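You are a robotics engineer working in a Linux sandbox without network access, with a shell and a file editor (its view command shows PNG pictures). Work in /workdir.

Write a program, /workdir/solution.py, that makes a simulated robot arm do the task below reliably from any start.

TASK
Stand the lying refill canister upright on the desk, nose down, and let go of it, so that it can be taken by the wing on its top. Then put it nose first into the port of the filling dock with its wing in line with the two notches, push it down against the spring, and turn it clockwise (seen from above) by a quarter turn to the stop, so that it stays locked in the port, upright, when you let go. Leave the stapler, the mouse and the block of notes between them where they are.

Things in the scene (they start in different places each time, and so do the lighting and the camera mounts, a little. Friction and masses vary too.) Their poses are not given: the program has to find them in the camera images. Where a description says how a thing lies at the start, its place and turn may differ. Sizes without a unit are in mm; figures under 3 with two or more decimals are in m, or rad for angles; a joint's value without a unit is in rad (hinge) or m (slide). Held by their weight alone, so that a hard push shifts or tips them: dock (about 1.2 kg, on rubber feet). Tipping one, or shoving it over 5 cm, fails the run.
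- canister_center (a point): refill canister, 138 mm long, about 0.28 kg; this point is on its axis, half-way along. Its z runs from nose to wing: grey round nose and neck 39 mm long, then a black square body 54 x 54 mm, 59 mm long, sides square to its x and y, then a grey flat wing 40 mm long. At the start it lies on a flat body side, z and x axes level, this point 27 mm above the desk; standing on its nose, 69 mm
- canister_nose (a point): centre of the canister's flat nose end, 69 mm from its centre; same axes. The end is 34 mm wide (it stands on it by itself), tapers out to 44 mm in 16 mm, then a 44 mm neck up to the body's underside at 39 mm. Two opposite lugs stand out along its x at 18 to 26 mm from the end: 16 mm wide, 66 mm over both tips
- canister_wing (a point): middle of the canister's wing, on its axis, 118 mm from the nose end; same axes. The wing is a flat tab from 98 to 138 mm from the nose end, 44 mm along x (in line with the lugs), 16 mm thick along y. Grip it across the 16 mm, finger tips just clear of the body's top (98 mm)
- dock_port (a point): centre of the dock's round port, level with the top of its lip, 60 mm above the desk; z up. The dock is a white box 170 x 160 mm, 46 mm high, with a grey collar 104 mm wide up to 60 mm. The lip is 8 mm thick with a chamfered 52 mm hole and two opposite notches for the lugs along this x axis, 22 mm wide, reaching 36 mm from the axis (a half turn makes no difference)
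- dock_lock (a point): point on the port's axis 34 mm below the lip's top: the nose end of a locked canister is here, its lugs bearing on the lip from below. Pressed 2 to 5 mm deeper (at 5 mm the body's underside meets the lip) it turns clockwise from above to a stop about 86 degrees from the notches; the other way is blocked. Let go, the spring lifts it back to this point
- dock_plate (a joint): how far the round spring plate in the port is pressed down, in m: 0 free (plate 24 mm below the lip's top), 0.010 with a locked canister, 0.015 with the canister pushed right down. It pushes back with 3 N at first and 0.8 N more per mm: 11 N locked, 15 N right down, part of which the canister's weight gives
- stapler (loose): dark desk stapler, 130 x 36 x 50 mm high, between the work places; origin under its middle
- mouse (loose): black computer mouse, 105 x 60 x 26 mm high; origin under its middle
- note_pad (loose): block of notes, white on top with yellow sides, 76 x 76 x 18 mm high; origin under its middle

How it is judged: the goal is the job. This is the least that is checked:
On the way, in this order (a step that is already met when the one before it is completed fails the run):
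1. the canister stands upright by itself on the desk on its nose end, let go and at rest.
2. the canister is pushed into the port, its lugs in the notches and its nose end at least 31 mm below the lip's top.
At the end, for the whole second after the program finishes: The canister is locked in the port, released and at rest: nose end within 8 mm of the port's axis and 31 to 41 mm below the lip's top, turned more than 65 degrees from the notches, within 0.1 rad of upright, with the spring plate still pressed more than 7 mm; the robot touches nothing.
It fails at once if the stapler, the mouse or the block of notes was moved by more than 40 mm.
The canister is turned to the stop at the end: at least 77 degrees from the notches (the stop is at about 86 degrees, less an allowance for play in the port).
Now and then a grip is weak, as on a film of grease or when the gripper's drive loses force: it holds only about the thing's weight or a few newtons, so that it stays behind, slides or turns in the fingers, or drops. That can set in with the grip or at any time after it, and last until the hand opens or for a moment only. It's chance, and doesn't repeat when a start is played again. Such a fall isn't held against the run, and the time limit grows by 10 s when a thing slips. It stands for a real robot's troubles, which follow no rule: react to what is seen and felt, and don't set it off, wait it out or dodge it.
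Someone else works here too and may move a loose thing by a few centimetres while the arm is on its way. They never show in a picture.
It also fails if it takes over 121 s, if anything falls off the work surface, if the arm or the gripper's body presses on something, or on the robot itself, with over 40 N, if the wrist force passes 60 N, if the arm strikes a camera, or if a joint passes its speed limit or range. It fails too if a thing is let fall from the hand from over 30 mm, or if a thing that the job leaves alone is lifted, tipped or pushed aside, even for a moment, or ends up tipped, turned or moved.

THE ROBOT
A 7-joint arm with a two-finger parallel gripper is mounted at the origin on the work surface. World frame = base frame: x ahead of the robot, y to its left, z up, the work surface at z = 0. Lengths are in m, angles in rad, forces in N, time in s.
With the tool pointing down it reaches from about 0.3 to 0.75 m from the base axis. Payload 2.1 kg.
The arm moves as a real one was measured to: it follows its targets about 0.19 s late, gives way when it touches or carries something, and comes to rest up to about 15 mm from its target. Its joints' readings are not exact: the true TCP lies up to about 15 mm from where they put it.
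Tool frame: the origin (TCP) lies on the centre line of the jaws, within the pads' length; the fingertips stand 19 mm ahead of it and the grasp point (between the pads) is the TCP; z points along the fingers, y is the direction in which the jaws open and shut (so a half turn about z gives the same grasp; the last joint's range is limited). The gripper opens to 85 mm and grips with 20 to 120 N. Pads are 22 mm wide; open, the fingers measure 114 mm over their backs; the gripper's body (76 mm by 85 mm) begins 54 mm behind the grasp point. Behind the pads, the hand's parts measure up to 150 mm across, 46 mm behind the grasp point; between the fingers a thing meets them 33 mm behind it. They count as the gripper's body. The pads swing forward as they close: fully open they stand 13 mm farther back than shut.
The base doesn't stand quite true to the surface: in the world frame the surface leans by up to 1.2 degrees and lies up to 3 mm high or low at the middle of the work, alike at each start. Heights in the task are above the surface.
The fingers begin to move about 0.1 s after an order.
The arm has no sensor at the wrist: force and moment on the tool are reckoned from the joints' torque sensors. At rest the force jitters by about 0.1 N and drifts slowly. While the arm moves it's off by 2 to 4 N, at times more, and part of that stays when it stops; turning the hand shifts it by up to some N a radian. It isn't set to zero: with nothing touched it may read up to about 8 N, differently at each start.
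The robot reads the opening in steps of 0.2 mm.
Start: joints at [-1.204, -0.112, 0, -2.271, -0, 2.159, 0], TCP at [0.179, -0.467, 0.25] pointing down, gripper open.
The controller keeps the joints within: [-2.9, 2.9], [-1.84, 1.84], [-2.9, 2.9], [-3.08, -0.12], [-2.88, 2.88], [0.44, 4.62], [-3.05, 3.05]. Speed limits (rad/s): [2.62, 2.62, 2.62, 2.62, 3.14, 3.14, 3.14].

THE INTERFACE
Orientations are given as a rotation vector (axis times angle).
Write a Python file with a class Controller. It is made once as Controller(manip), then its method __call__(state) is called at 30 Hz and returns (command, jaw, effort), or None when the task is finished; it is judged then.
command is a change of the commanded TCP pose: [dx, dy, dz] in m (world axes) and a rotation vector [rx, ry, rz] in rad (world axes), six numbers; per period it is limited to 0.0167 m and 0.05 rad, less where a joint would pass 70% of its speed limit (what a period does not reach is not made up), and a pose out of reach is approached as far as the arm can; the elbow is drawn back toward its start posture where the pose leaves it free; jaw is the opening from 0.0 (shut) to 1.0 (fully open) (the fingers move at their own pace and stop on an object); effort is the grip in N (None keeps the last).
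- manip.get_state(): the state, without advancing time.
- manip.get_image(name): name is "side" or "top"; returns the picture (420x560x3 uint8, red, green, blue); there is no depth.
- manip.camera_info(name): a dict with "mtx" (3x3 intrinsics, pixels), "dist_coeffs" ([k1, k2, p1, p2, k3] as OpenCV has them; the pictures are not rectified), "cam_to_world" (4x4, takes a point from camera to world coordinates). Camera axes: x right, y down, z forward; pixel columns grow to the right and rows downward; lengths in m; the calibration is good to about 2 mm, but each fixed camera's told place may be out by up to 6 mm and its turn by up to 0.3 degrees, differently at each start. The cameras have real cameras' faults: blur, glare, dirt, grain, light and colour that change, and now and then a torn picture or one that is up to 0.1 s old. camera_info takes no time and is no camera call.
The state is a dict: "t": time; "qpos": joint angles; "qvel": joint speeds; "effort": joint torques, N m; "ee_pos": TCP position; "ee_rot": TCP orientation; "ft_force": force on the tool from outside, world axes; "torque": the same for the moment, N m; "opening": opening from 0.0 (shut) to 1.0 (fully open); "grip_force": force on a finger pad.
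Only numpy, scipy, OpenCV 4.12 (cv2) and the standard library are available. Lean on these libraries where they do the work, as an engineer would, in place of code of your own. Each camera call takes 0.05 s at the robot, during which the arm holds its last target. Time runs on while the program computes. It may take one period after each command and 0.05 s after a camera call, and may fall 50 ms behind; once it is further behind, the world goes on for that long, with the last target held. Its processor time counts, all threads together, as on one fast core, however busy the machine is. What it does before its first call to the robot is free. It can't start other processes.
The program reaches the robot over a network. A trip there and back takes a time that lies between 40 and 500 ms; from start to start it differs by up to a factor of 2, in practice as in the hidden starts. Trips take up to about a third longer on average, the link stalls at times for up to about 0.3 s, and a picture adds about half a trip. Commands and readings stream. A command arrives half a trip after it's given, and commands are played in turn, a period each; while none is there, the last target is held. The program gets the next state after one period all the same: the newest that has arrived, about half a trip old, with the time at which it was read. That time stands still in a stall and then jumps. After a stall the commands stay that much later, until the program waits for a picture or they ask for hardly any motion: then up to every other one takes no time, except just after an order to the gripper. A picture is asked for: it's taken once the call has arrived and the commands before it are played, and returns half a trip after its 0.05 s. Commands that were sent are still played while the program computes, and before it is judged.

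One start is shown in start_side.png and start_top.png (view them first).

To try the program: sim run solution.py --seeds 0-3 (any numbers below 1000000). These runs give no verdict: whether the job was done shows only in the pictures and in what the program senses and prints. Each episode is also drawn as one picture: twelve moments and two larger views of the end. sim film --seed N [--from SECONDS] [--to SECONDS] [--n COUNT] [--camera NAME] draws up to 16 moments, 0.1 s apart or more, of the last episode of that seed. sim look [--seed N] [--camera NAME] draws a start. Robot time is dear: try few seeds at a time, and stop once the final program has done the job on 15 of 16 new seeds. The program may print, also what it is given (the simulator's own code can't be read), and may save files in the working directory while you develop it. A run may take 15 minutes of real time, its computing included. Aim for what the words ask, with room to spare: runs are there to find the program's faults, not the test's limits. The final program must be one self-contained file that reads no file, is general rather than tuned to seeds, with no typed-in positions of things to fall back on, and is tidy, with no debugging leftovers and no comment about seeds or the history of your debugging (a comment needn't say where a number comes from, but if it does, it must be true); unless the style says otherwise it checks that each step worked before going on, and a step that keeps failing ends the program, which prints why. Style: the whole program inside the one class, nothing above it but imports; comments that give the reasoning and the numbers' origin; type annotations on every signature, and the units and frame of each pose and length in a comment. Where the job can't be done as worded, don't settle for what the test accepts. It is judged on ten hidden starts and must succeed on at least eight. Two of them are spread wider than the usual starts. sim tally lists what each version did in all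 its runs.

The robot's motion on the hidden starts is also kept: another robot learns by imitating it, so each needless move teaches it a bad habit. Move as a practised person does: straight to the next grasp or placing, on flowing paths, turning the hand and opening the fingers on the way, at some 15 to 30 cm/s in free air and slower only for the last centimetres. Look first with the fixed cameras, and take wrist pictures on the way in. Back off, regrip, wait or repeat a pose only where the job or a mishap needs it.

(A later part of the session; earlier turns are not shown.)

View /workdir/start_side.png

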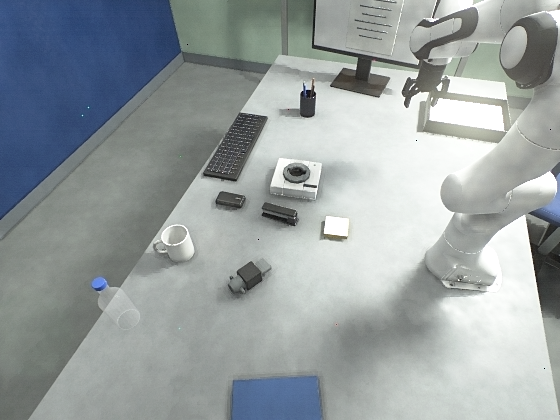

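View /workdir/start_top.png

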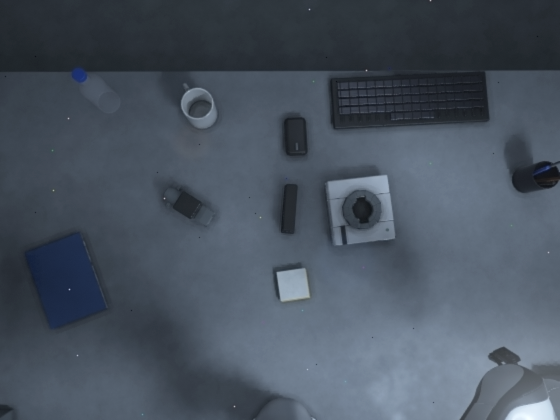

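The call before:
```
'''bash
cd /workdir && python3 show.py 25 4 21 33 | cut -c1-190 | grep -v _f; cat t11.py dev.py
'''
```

```text
delay 16
21.08 carry/lift             z214 err [ -25.9 -102.2   25.5    0.5    0.   -13.8] trim [ 0.  -0.   4.2  0.  -0.   0. ] F [ 0.3 -2.6 -0.5] Tz-0.11 gap14.8 g80 
21.23 carry/lift             z202 err [-20.2 -58.1  43.2   0.6  -0.1  -9.2] trim [ 0.  -0.   4.2  0.  -0.   0. ] F [ 1.  -3.8 -1.8] Tz-0.16 gap14.8 g80 
21.37 look_at_held/look/hold z201 err [-14.4 -21.4  44.8   0.7  -0.3  -4.2] trim [ 0.  -0.   4.2  0.  -0.   0. ] F [ 0.7 -1.7 -1.8] Tz-0.09 gap14.8 g80 d-64.9 o24.1 a4.2
21.49 look_at_held/look/hold z201 err [-12.4   1.8  34.6   0.7   0.2  -1.7] trim [ 0.  -0.   4.2  0.  -0.   0. ] F [ 2.  -1.1 -1.4] Tz-0.16 gap14.8 g80 d-54.5 o13.5 a1.7
21.56 insert                 z195 err [-6.5  8.7 30.1  0.4 -0.8 -0.3] trim [ 6.2  2.2  9.8 -0.2 -1.5  0.8] F [ 0.5 -1.7 -3.4] Tz-0.12 gap14.8 g80 d-43.9 o21.2 a1.0
22.26 insert                 z195 err [ 0.1  2.2  1.4 -0.  -0.2  0.2] trim [ 5.9  1.4  9.8 -0.1 -1.4  0.7] F [ 0.5 -3.9 -4.1] Tz-0.09 gap14.8 g80 d-15.4 o12.8 a0.5
22.39 insert                 z195 err [-3.2  1.8  1.5  0.   0.1  0.1] trim [ 5.7  0.7  9.8 -0.1 -1.3  0.7] F [ 0.5 -3.9 -4.2] Tz-0.11 gap14.8 g80 d-15.4 o12.7 a0.5
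22.49 insert                 z193 err [-7.8  0.9  3.9  0.2  1.2 -0.4] trim [ 5.5  0.5  9.8 -0.1 -1.3  0.6] F [ 0.5 -3.7 -4. ] Tz-0.09 gap14.8 g80 d-15.3 o12.6 a0.5
22.67 insert                 z186 err [-8.7 -0.5  9.7  0.   1.4 -0.5] trim [ 5.3  0.7  9.8 -0.1 -1.3  0.6] F [ 0.3 -3.5 -3. ] Tz-0.07 gap14.8 g80 d-15.0 o12.2 a0.5
22.79 insert                 z180 err [-8.2 -1.6 16.2 -0.2  1.3 -0.5] trim [ 5.1  1.1  9.8  0.  -1.2  0.6] F [ 0.1 -3.1 -3.3] Tz-0.07 gap14.8 g80 d-15.1 o11.4 a0.5
22.93 insert                 z175 err [-5.3 -2.2 21.8 -0.3  0.8 -0.3] trim [ 5.1  1.5  9.8  0.2 -1.2  0.6] F [-0.  -2.7 -3. ] Tz-0.03 gap14.8 g80 d-15.8 o7.6 a0.3
23.05 insert                 z173 err [-1.9 -1.9 23.3 -0.3  0.1 -0.1] trim [ 5.3  1.7  9.8  0.2 -1.1  0.6] F [-0.4 -2.  -2.9] Tz0.03 gap14.8 g80 d-15.4 o3.4 a0.1
23.18 insert/push            z172 err [-0.1 -1.4 20.9 -0.4 -0.1  0. ] trim [ 5.3  1.8  9.8  0.2 -1.1  0.6] F [ 0.6 -3.1 -3.1] Tz-0.08 gap14.8 g80 d-11.6 o2.2 a-0.0
23.31 insert/push            z167 err [ 1.  -1.2 19.9 -0.5 -0.1  0.1] trim [ 4.9  1.9  9.8  0.3 -1.1  0.6] F [ 0.7 -2.9 -2.2] Tz-0.10 gap14.8 g80 d-5.8 o2.5 a-0.1
23.43 insert/push            z163 err [ 1.6 -1.4 18.1 -0.6 -0.1  0.1] trim [ 4.3  2.1  9.8  0.5 -1.1  0.6] F [ 1.  -2.9 -1. ] Tz-0.11 gap14.8 g80 d-0.2 o3.2 a-0.1
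23.60 insert/push            z160 err [ 1.9 -1.7 17.6 -0.8  0.   0.2] trim [ 3.9  2.6  9.8  0.7 -1.1  0.5] F [ 0.8 -2.4 -0. ] Tz-0.09 gap14.8 g80 d3.5 o3.8 a-0.2
23.73 insert/push            z157 err [ 2.5 -1.5 19.2 -0.7 -0.1  0.2] trim [ 3.5  2.8  9.8  0.8 -1.1  0.5] F [ 0.6 -2.1 -0.2] Tz-0.07 gap14.8 g80 d4.7 o4.0 a-0.2
23.88 insert/push            z154 err [ 2.5 -1.1 19.  -0.6 -0.1  0.2] trim [ 3.   2.9  9.8  0.8 -1.   0.4] F [ 0.5 -1.6 -1.2] Tz-0.06 gap14.8 g80 d8.2 o3.7 a-0.2
23.98 insert/push            z150 err [ 2.1 -0.9 19.1 -0.5 -0.1  0.2] trim [ 2.7  2.9  9.8  0.9 -1.   0.4] F [ 0.5 -2.2 -0.9] Tz-0.07 gap14.8 g80 d11.6 o3.0 a-0.2
24.10 insert/push            z147 err [ 1.6 -0.6 19.3 -0.4 -0.1  0.1] trim [ 2.5  2.9  9.8  0.9 -1.   0.4] F [ 0.7 -2.6 -1.2] Tz-0.10 gap14.8 g80 d14.9 o2.3 a-0.1
24.26 insert/push            z146 err [ 1.5 -0.4 18.2 -0.3 -0.1  0.1] trim [ 2.3  3.   9.8  0.9 -1.   0.4] F [-0.6 -3.4  4.2] Tz-0.14 gap14.8 g81 d16.7 o2.1 a-0.1
24.39 insert/push            z148 err [ 1.6 -0.4 16.3 -0.2 -0.1  0. ] trim [ 2.   3.1  9.8  1.  -1.   0.4] F [-1.6 -3.6  6.2] Tz-0.09 gap14.8 g81 d16.8 o2.1 a-0.0
24.52 insert/push            z151 err [ 1.8 -0.3 13.5 -0.2 -0.1 -0. ] trim [ 1.6  3.1  9.8  1.  -1.   0.4] F [-2.1 -3.9  7.8] Tz-0.12 gap14.8 g82 d16.9 o2.2 a0.0
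24.62 insert/push            z153 err [ 1.4 -0.6 10.8 -0.2 -0.1 -0.3] trim [ 1.6  3.1  9.8  1.  -1.   0.4] F [-2.  -3.9  7.9] Tz-0.16 gap14.8 g82 d17.0 o2.2 a0.0
24.73 insert/push            z156 err [ 1.4 -1.2  8.2 -0.2 -0.1 -0.8] trim [ 1.6  3.1  9.8  1.  -1.   0.4] F [-1.8 -3.8  7.3] Tz-0.13 gap14.8 g81 d16.9 o2.4 a0.0
24.93 insert/push            z158 err [ 2.  -1.9  6.3 -0.1 -0.1 -0.6] trim [ 1.6  3.1  9.8  1.  -1.   0.4] F [-1.2 -3.5  5.2] Tz-0.13 gap14.8 g81 d16.8 o2.4 a0.0
25.06 insert/push            z159 err [ 3.1 -2.1  5.3 -0.1 -0.1  0.5] trim [ 1.6  3.1  9.8  1.  -1.   0.4] F [-0.7 -3.6  4.2] Tz-0.15 gap14.8 g81 d16.8 o2.4 a-0.1
25.21 insert/push            z159 err [ 4.4 -1.6  5.3 -0.1 -0.1  2.1] trim [ 1.6  3.1  9.8  1.  -1.   0.4] F [ 0.2 -3.5  2.7] Tz-0.13 gap14.8 g81 d16.7 o2.5 a-0.4
25.33 insert/push            z158 err [ 5.2 -0.1  6.4 -0.1 -0.1  2.5] trim [ 1.6  3.1  9.8  1.  -1.   0.4] F [ 0.8 -3.7  1.7] Tz-0.13 gap14.8 g81 d16.7 o2.4 a-0.6
25.48 insert/push            z156 err [ 5.1  2.4  8.1 -0.  -0.2  1. ] trim [ 1.6  3.1  9.8  1.  -1.   0.4] F [ 1.2 -3.6  0.9] Tz-0.14 gap14.8 g81 d16.7 o2.4 a-0.5
25.53 insert/push            z154 err [ 3.9  4.3 10.3  0.  -0.1 -1.4] trim [ 1.6  3.1  9.8  1.  -1.   0.4] F [ 1.  -3.9  0.6] Tz-0.16 gap14.8 g80 d16.7 o2.5 a-0.4
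25.68 insert/push            z152 err [ 1.7  5.2 12.6  0.1 -0.1 -3.4] trim [ 1.6  3.1  9.8  1.  -1.   0.4] F [ 1.4 -3.6  0.5] Tz-0.14 gap14.8 g80 d16.7 o2.6 a0.1
25.87 insert/push            z150 err [-0.9  4.7 14.2  0.2 -0.1 -2.8] trim [ 1.6  3.1  9.8  1.  -1.   0.4] F [ 0.8 -3.1  1.7] Tz-0.12 gap14.8 g81 d16.7 o2.6 a0.3
25.98 insert/push            z149 err [-3.2  2.4 15.   0.2 -0.1  0.8] trim [ 1.6  3.1  9.8  1.  -1.   0.4] F [ 0.2 -3.2  2.5] Tz-0.14 gap14.8 g81 d16.8 o2.5 a-0.4
26.12 insert/push            z149 err [-4.  -1.7 15.1  0.2 -0.2  5.7] trim [ 1.6  3.1  9.8  1.  -1.   0.4] F [-0.6 -2.4  3.9] Tz-0.16 gap14.8 g81 d16.8 o2.8 a-2.0
26.20 insert/push            z150 err [-3.1 -5.4 14.4  0.1 -0.2  7.2] trim [ 1.6  3.1  9.8  1.  -1.   0.4] F [-1.2 -2.1  4.5] Tz-0.18 gap14.8 g81 d16.8 o3.0 a-2.6
26.38 insert/push            z151 err [-0.4 -8.3 13.1  0.3 -0.1  4.5] trim [ 1.6  3.1  9.8  1.  -1.   0.4] F [-1.4 -1.8  5.2] Tz-0.12 gap14.8 g81 d16.8 o2.9 a-2.4
26.52 insert/push            z151 err [ 4.  -8.6 13.   0.5 -0.2 -2.1] trim [ 1.6  3.1  9.8  1.  -1.   0.4] F [-0.4 -1.6  2.5] Tz-0.03 gap14.8 g81 d16.8 o3.3 a-0.2
26.64 insert/push            z152 err [ 8.  -6.2 12.5  0.4 -0.2 -7.3] trim [ 1.6  3.1  9.8  1.  -1.   0.4] F [-1.1 -4.1  4.6] Tz-0.03 gap14.8 g81 d16.9 o3.4 a1.7
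26.80 insert/push            z153 err [10.9 -1.8 11.2  0.2 -0.2 -7.3] trim [ 1.6  3.1  9.8  1.  -1.   0.4] F [-1.  -6.5  4.9] Tz-0.11 gap14.8 g81 d16.9 o3.6 a2.2
26.90 insert/push            z154 err [11.3  3.  10.3  0.2 -0.2 -2. ] trim [ 1.6  3.1  9.8  1.  -1.   0.4] F [-1.4 -7.3  4.1] Tz-0.17 gap14.8 g81 d16.9 o3.6 a1.3
27.06 insert/push            z154 err [ 9.   7.3  9.9  0.2 -0.3  6.6] trim [ 1.6  3.1  9.8  1.  -1.   0.4] F [ 1.2 -5.5  3. ] Tz-0.21 gap14.8 g81 d17.0 o3.2 a-2.3
27.20 insert/push            z154 err [ 4.4 10.1 10.3  0.2 -0.4 10.5] trim [ 1.6  3.1  9.8  1.  -1.   0.4] F [ 2.7 -4.2  2.7] Tz-0.24 gap14.8 g81 d17.0 o2.9 a-4.3
27.33 insert/push            z153 err [-1.  10.1 10.9  0.3 -0.6  7.6] trim [ 1.6  3.1  9.8  1.  -1.   0.4] F [ 2.8 -2.1  2.2] Tz-0.17 gap14.8 g81 d17.2 o2.8 a-3.8
27.47 insert/push            z151 err [-5.7  7.4 12.6  0.5 -0.6 -0.7] trim [ 1.6  3.1  9.8  1.  -1.   0.4] F [ 2.7 -1.3  0.7] Tz-0.17 gap14.8 g81 d17.2 o2.5 a-0.6
27.61 insert/push            z149 err [-7.7  0.4 14.5  0.6 -0.5 -8.2] trim [ 1.6  3.1  9.8  1.  -1.   0.4] F [1.2 0.2 1.8] Tz-0.08 gap14.8 g81 d17.1 o2.5 a2.7
27.73 insert/push            z148 err [-7.6 -4.8 16.2  0.8 -0.5 -9.1] trim [ 1.6  3.1  9.8  1.  -1.   0.4] F [1.1 0.7 0.8] Tz-0.09 gap14.8 g81 d17.0 o2.6 a3.3
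27.85 insert/push            z146 err [-5.3 -8.9 17.7  0.8 -0.5 -3.9] trim [ 1.6  3.1  9.8  1.  -1.   0.4] F [-0.9 -1.2  2.3] Tz-0.14 gap14.8 g81 d17.0 o2.7 a2.0
28.01 insert/push            z145 err [ -1.  -11.2  18.6   0.8  -0.6   5.4] trim [ 1.6  3.1  9.8  1.  -1.   0.4] F [-1.9 -1.4  2.2] Tz-0.14 gap14.8 g81 d17.0 o2.9 a-2.3
28.13 insert/push            z145 err [ 4.6 -9.9 19.   0.8 -0.7 10.5] trim [ 1.6  3.1  9.8  1.  -1.   0.4] F [-2.1 -2.2  3.6] Tz-0.07 gap14.8 g81 d17.1 o3.7 a-4.4
28.27 insert/push            z146 err [ 9.  -7.  17.6  0.8 -0.8  8.8] trim [ 1.6  3.1  9.8  1.  -1.   0.4] F [-4.4 -3.3  5. ] Tz0.07 gap14.8 g81 d17.0 o4.1 a-4.0
28.40 insert/push            z148 err [10.9 -1.6 15.4  0.8 -0.7  1.2] trim [ 1.6  3.1  9.8  1.  -1.   0.4] F [-6.  -5.8  8.1] Tz0.10 gap14.8 g82 d17.1 o4.3 a-1.3
28.52 insert/push            z151 err [10.1  4.6 12.7  0.7 -0.6 -6.8] trim [ 1.6  3.1  9.8  1.  -1.   0.4] F [-4.8 -6.7  8.4] Tz-0.01 gap14.8 g82 d17.2 o4.5 a2.0
28.67 insert/push            z153 err [ 6.3  9.5 10.3  0.5 -0.5 -9.8] trim [ 1.6  3.1  9.8  1.  -1.   0.4] F [-0.4 -4.7  4.7] Tz-0.16 gap14.8 g81 d17.6 o4.2 a3.7
28.77 insert/push            z150 err [ 0.1 11.5 11.2  0.4 -0.3 -6.4] trim [ 1.6  3.1  9.8  1.  -1.   0.4] F [ 1.7 -1.9 -2.7] Tz-0.09 gap14.8 g80 d19.8 o3.7 a3.2
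28.93 insert/push            z145 err [-7.7 10.7 11.9  0.4 -0.1  2.6] trim [ 1.6  3.1  9.8  1.  -1.   0.4] F [ 0.2 -1.3  1.9] Tz-0.06 gap14.8 g81 d24.3 o5.3 a-0.7
29.04 insert/push            z140 err [-11.1   7.2  18.4   0.4  -0.3   9.5] trim [ 1.6  3.1  9.8  1.  -1.   0.4] F [-1.6 -0.2  1.1] Tz0.00 gap14.8 g81 d23.1 o4.2 a-3.7
29.19 insert/push            z134 err [-12.3   0.3  24.4   0.5  -0.3  10.1] trim [ 1.6  3.1  9.8  1.  -1.   0.4] F [-0.5  2.3 -0.9] Tz-0.08 gap14.8 g80 d22.4 o2.9 a-4.6
29.32 insert/push            z129 err [-11.7  -5.   29.6   0.6  -0.3   4.2] trim [ 1.6  3.1  9.8  1.  -1.   0.4] F [-0.2  0.5  0.1] Tz-0.02 gap14.8 g81 d22.5 o2.8 a-2.9
29.45 insert/push            z124 err [ -7.8 -10.5  33.7   0.6  -0.3  -4.4] trim [ 1.6  3.1  9.8  1.  -1.   0.4] F [-0.8  0.4  2.6] Tz0.10 gap14.8 g81 d23.7 o2.7 a0.6
29.57 insert/push            z118 err [-2.9 -8.2 37.1  0.7 -0.3 -7. ] trim [ 1.6  3.1  9.8  1.  -1.   0.4] F [-3.2 -2.4  5.5] Tz0.08 gap14.8 g81 d25.7 o1.0 a3.0
29.73 insert/push            z113 err [-1.3 -4.3 38.9  0.7 -0.  -5.1] trim [ 1.6  3.1  9.8  1.  -1.   0.4] F [-2.5 -5.4  7.8] Tz-0.03 gap14.8 g82 d29.2 o0.5 a3.1
29.83 insert/push            z111 err [-0.4 -2.2 38.9  0.7 -0.  -2.3] trim [ 1.6  3.1  9.8  1.  -1.   0.4] F [-1.7 -6.1  8.9] Tz-0.06 gap14.8 g82 d31.0 o0.9 a1.2
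29.98 insert/push            z110 err [-0.1  0.  37.3  0.6 -0.1  1.9] trim [ 1.6  3.1  9.8  1.  -1.   0.4] F [-2.6 -6.6 10.9] Tz-0.01 gap14.8 g82 d33.3 o2.0 a-2.5
30.09 insert/push            z110 err [ 0.1  0.5 37.1  0.6 -0.1  2.4] trim [ 1.6  3.1  9.8  1.  -1.   0.4] F [-3.1 -6.5 12.5] Tz-0.03 gap14.8 g82 d34.2 o2.1 a-2.7
30.22 insert/push            z109 err [ 0.1  0.6 36.   0.6 -0.2  2.5] trim [ 1.6  3.1  9.8  1.  -1.   0.4] F [-3.3 -4.8 13.1] Tz-0.00 gap14.8 g82 d36.0 o2.0 a-2.7
30.35 turn                   z109 err [-0.1  0.5 35.   0.7 -0.3  2.3] trim [ 1.7  3.2  9.8  0.9 -0.9  0.4] F [-3.  -4.4 13.7] Tz0.01 gap14.8 g83 d37.3 o1.9 a-2.4
30.50 turn                   z109 err [-0.1  0.5 34.8  0.7 -0.3  3.1] trim [ 1.8  3.3  9.8  0.7 -0.9  0.4] F [-2.9 -4.3 14.3] Tz0.04 gap14.8 g83 d37.5 o1.9 a-2.0
30.63 turn                   z109 err [-0.1  0.5 34.7  0.7 -0.3  6.4] trim [ 1.9  3.2  9.8  0.6 -0.8  0.4] F [-3.2 -4.1 14.7] Tz0.03 gap14.8 g83 d37.6 o1.9 a-1.8
30.75 turn                   z109 err [-0.   0.5 34.6  0.7 -0.4 11.8] trim [ 1.8  3.1  9.8  0.5 -0.8  0.4] F [-3.4 -4.  15. ] Tz0.05 gap14.8 g83 d37.7 o1.9 a-1.7
30.90 turn                   z109 err [ 0.1  0.6 34.6  0.8 -0.5 18.9] trim [ 1.8  2.9  9.8  0.4 -0.7  0.4] F [-3.3 -3.9 15.2] Tz0.07 gap14.8 g83 d37.7 o1.9 a-1.3
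31.02 turn                   z109 err [ 0.2  0.7 34.5  0.7 -0.6 26.2] trim [ 1.8  2.9  9.8  0.3 -0.7  0.4] F [-4.1 -3.2 15.5] Tz0.10 gap14.8 g83 d37.7 o1.8 a0.3
31.17 turn                   z109 err [ 0.3  1.  34.4  0.5 -0.7 32.3] trim [ 1.9  2.8  9.8  0.3 -0.6  0.4] F [-5.2 -1.6 14.9] Tz0.18 gap14.8 g83 d37.9 o1.6 a4.2
31.30 turn                   z109 err [ 0.3  1.8 34.3  0.3 -0.7 37.2] trim [ 2.   2.4  9.8  0.3 -0.5  0.4] F [-5.2 -2.4 14.7] Tz0.10 gap14.8 g83 d38.0 o2.0 a9.8
31.40 turn                   z109 err [ 0.4  2.1 34.3  0.3 -0.8 42.2] trim [ 2.   1.8  9.8  0.3 -0.4  0.4] F [-4.5 -2.2 14.9] Tz0.07 gap14.8 g83 d38.0 o2.3 a15.2
31.50 turn                   z109 err [ 0.6  2.2 34.4  0.3 -0.8 46. ] trim [ 2.   1.3  9.8  0.3 -0.4  0.4] F [-4.1 -3.1 14.6] Tz0.02 gap14.8 g83 d37.9 o2.5 a21.4
31.68 turn                   z109 err [ 1.   1.2 34.3  0.2 -0.9 43.1] trim [ 1.9  1.2  9.8  0.2 -0.3  0.4] F [-2.7 -2.5 12.2] Tz-0.03 gap14.8 g82 d38.0 o2.1 a33.2
31.82 turn                   z109 err [ 1.   1.7 34.3  0.3 -1.  39.9] trim [ 1.8  0.9  9.8  0.2 -0.2  0.4] F [-3.8 -2.6 10.4] Tz-0.02 gap14.8 g82 d38.0 o3.0 a43.8
31.95 turn                   z109 err [ 1.2  1.2 34.3  0.3 -1.  35.2] trim [ 1.7  0.6  9.8  0.1 -0.1  0.4] F [-2.5 -2.6 10.5] Tz-0.11 gap14.8 g83 d38.0 o3.1 a54.1
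32.11 turn                   z109 err [ 1.5  0.8 34.4  0.4 -1.  27. ] trim [1.5 0.4 9.8 0.  0.1 0.4] F [-1.4 -1.9 10.6] Tz-0.10 gap14.8 g82 d37.9 o3.5 a65.8
32.23 turn                   z109 err [ 1.6  0.9 34.4  0.4 -1.  20.6] trim [ 1.2  0.1  9.8 -0.1  0.2  0.4] F [-0.5 -1.6 12.2] Tz-0.08 gap14.8 g83 d37.9 o3.9 a73.4
32.36 turn                   z109 err [ 1.5  1.1 34.4  0.4 -1.  13.6] trim [ 0.9 -0.1  9.8 -0.1  0.4  0.4] F [-2.7 -3.7 15.2] Tz0.02 gap14.8 g83 d37.9 o4.1 a80.7
32.48 turn                   z109 err [ 0.1  1.8 34.2  0.4 -0.7  9.1] trim [ 1.1 -0.5  9.8 -0.2  0.5  0.4] F [-3.4 -2.9 17.9] Tz0.13 gap14.8 g83 d38.1 o3.5 a85.8
32.59 turn/release           z112 err [-0.3  2.  31.4  0.3 -0.6  6.4] trim [ 1.3 -0.8  9.8 -0.2  0.5  0.4] F [-1.9 -4.2 17. ] Tz0.92 gap14.8 g84 d38.1 o3.7 a88.3
32.74 turn/release           z123 err [-0.2  1.4 20.2  0.2 -0.4  3.6] trim [ 1.3 -0.8  9.8 -0.2  0.5  0.4] F [-0.5 -3.7 15.6] Tz1.05 gap14.8 g84 d38.1 o3.7 a89.2
32.86 turn/release           z134 err [ 0.   0.8  9.1  0.1 -0.2  0.9] trim [ 1.3 -0.8  9.8 -0.2  0.5  0.4] F [ 1.  -4.2 14.3] Tz0.95 gap14.8 g84 d38.1 o3.8 a89.9
32.98 turn/release           z145 err [ 0.3  0.2 -2.1  0.  -0.1 -1.7] trim [ 1.3 -0.8  9.8 -0.2  0.5  0.4] F [ 0.6 -3.8 14.6] Tz0.98 gap14.8 g84 d38.0 o3.8 a90.5
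from dev import *
from solution import Controller as C
T=[]
for seed,t0 in((20,35),(21,35),(13,36)):
    d=pickle.load(open(f'data/r{seed}.pkl','rb'));m=Fake(d['info'],None,d['log'][0]['st']);c=C(m)
    ev=[e for e in d['ev'] if e['n']=='_find_resting' and e['t']>t0];e=ev[0]
    im=np.mean([d['pics'][k['npic']-1][1] for k in ev[:1]],0).astype(np.uint8)
    c.x,c.cov,c.anchor=[z.copy() for z in e['post'][:3]];c.carrier=c._desk;c.state=e['st']
    P=c._canister(c.x);a=np.degrees(c._port_place()[2]);print(seed,c._port_place(),np.degrees([d['ev'][0]['post'][0][24],c.x[24]]))
    T.append(tile(c,'side',im,[],P[:3,3],r=25,k=10))
    for Q in c._turned(P,(0,a-87)): T.append(tile(c,'side',im,[(c.canister_shape,Q,c._surroundings())],P[:3,3],r=25,k=10))
sheet(T,3)
import os
os.environ['OMP_NUM_THREADS']=os.environ['OPENBLAS_NUM_THREADS']='1'
import numpy as np, cv2, pickle, time
cv2.setNumThreads(1)
np.set_printoptions(precision=2,suppress=True,linewidth=200)
class Fake:
    def __init__(s,info,im=None,st=None): s.info,s.im,s.st=info,im,st
    def camera_info(s,n): return s.info[n]
    def get_image(s,n): return s.im[n]
    def get_state(s): return s.st
def load(seed):
    d=pickle.load(open(f'data/s{seed}.pkl','rb'))
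    return Fake({c:d[c+'_info'] for c in('top','side')},{c:d[c][0] for c in('top','side')},d['state'])
def tile(c,cam,img,items,centre,r=45,k=4,label=''):
    i=c.cameras[cam]; img=cv2.undistort(img,i['mtx'],i['dist_coeffs'])
    u=np.clip(c._pixels(cam,centre,c.x).astype(int),0,(559,419))
    im=cv2.copyMakeBorder(img[:,:,::-1],r,r,r,r,0)[u[1]:u[1]+2*r,u[0]:u[0]+2*r]
    im=cv2.resize((255*np.clip(im/(np.percentile(im,99.5)+1),0,1)**.7).astype(np.uint8),None,fx=k,fy=k,interpolation=cv2.INTER_CUBIC)
    for shape,pose,others in items:
        e=c._edges(cam,shape,pose,others)
        for q,s in zip(c._pixels(cam,c._apply(pose,e.points),c.x),e.signed):
            cv2.circle(im,tuple(((q-u+r+.5)*k).astype(int)),1,(0,0,255) if s else (0,200,0),-1)
    cv2.putText(im,label,(3,14),0,.5,(0,255,255),1)
    return im
def sheet(t,n,f='z.png'):
    t=t+[t[0]*0]*(-len(t)%n)
    cv2.imwrite(f,np.vstack([np.hstack(t[i:i+n]) for i in range(0,len(t),n)]))
```

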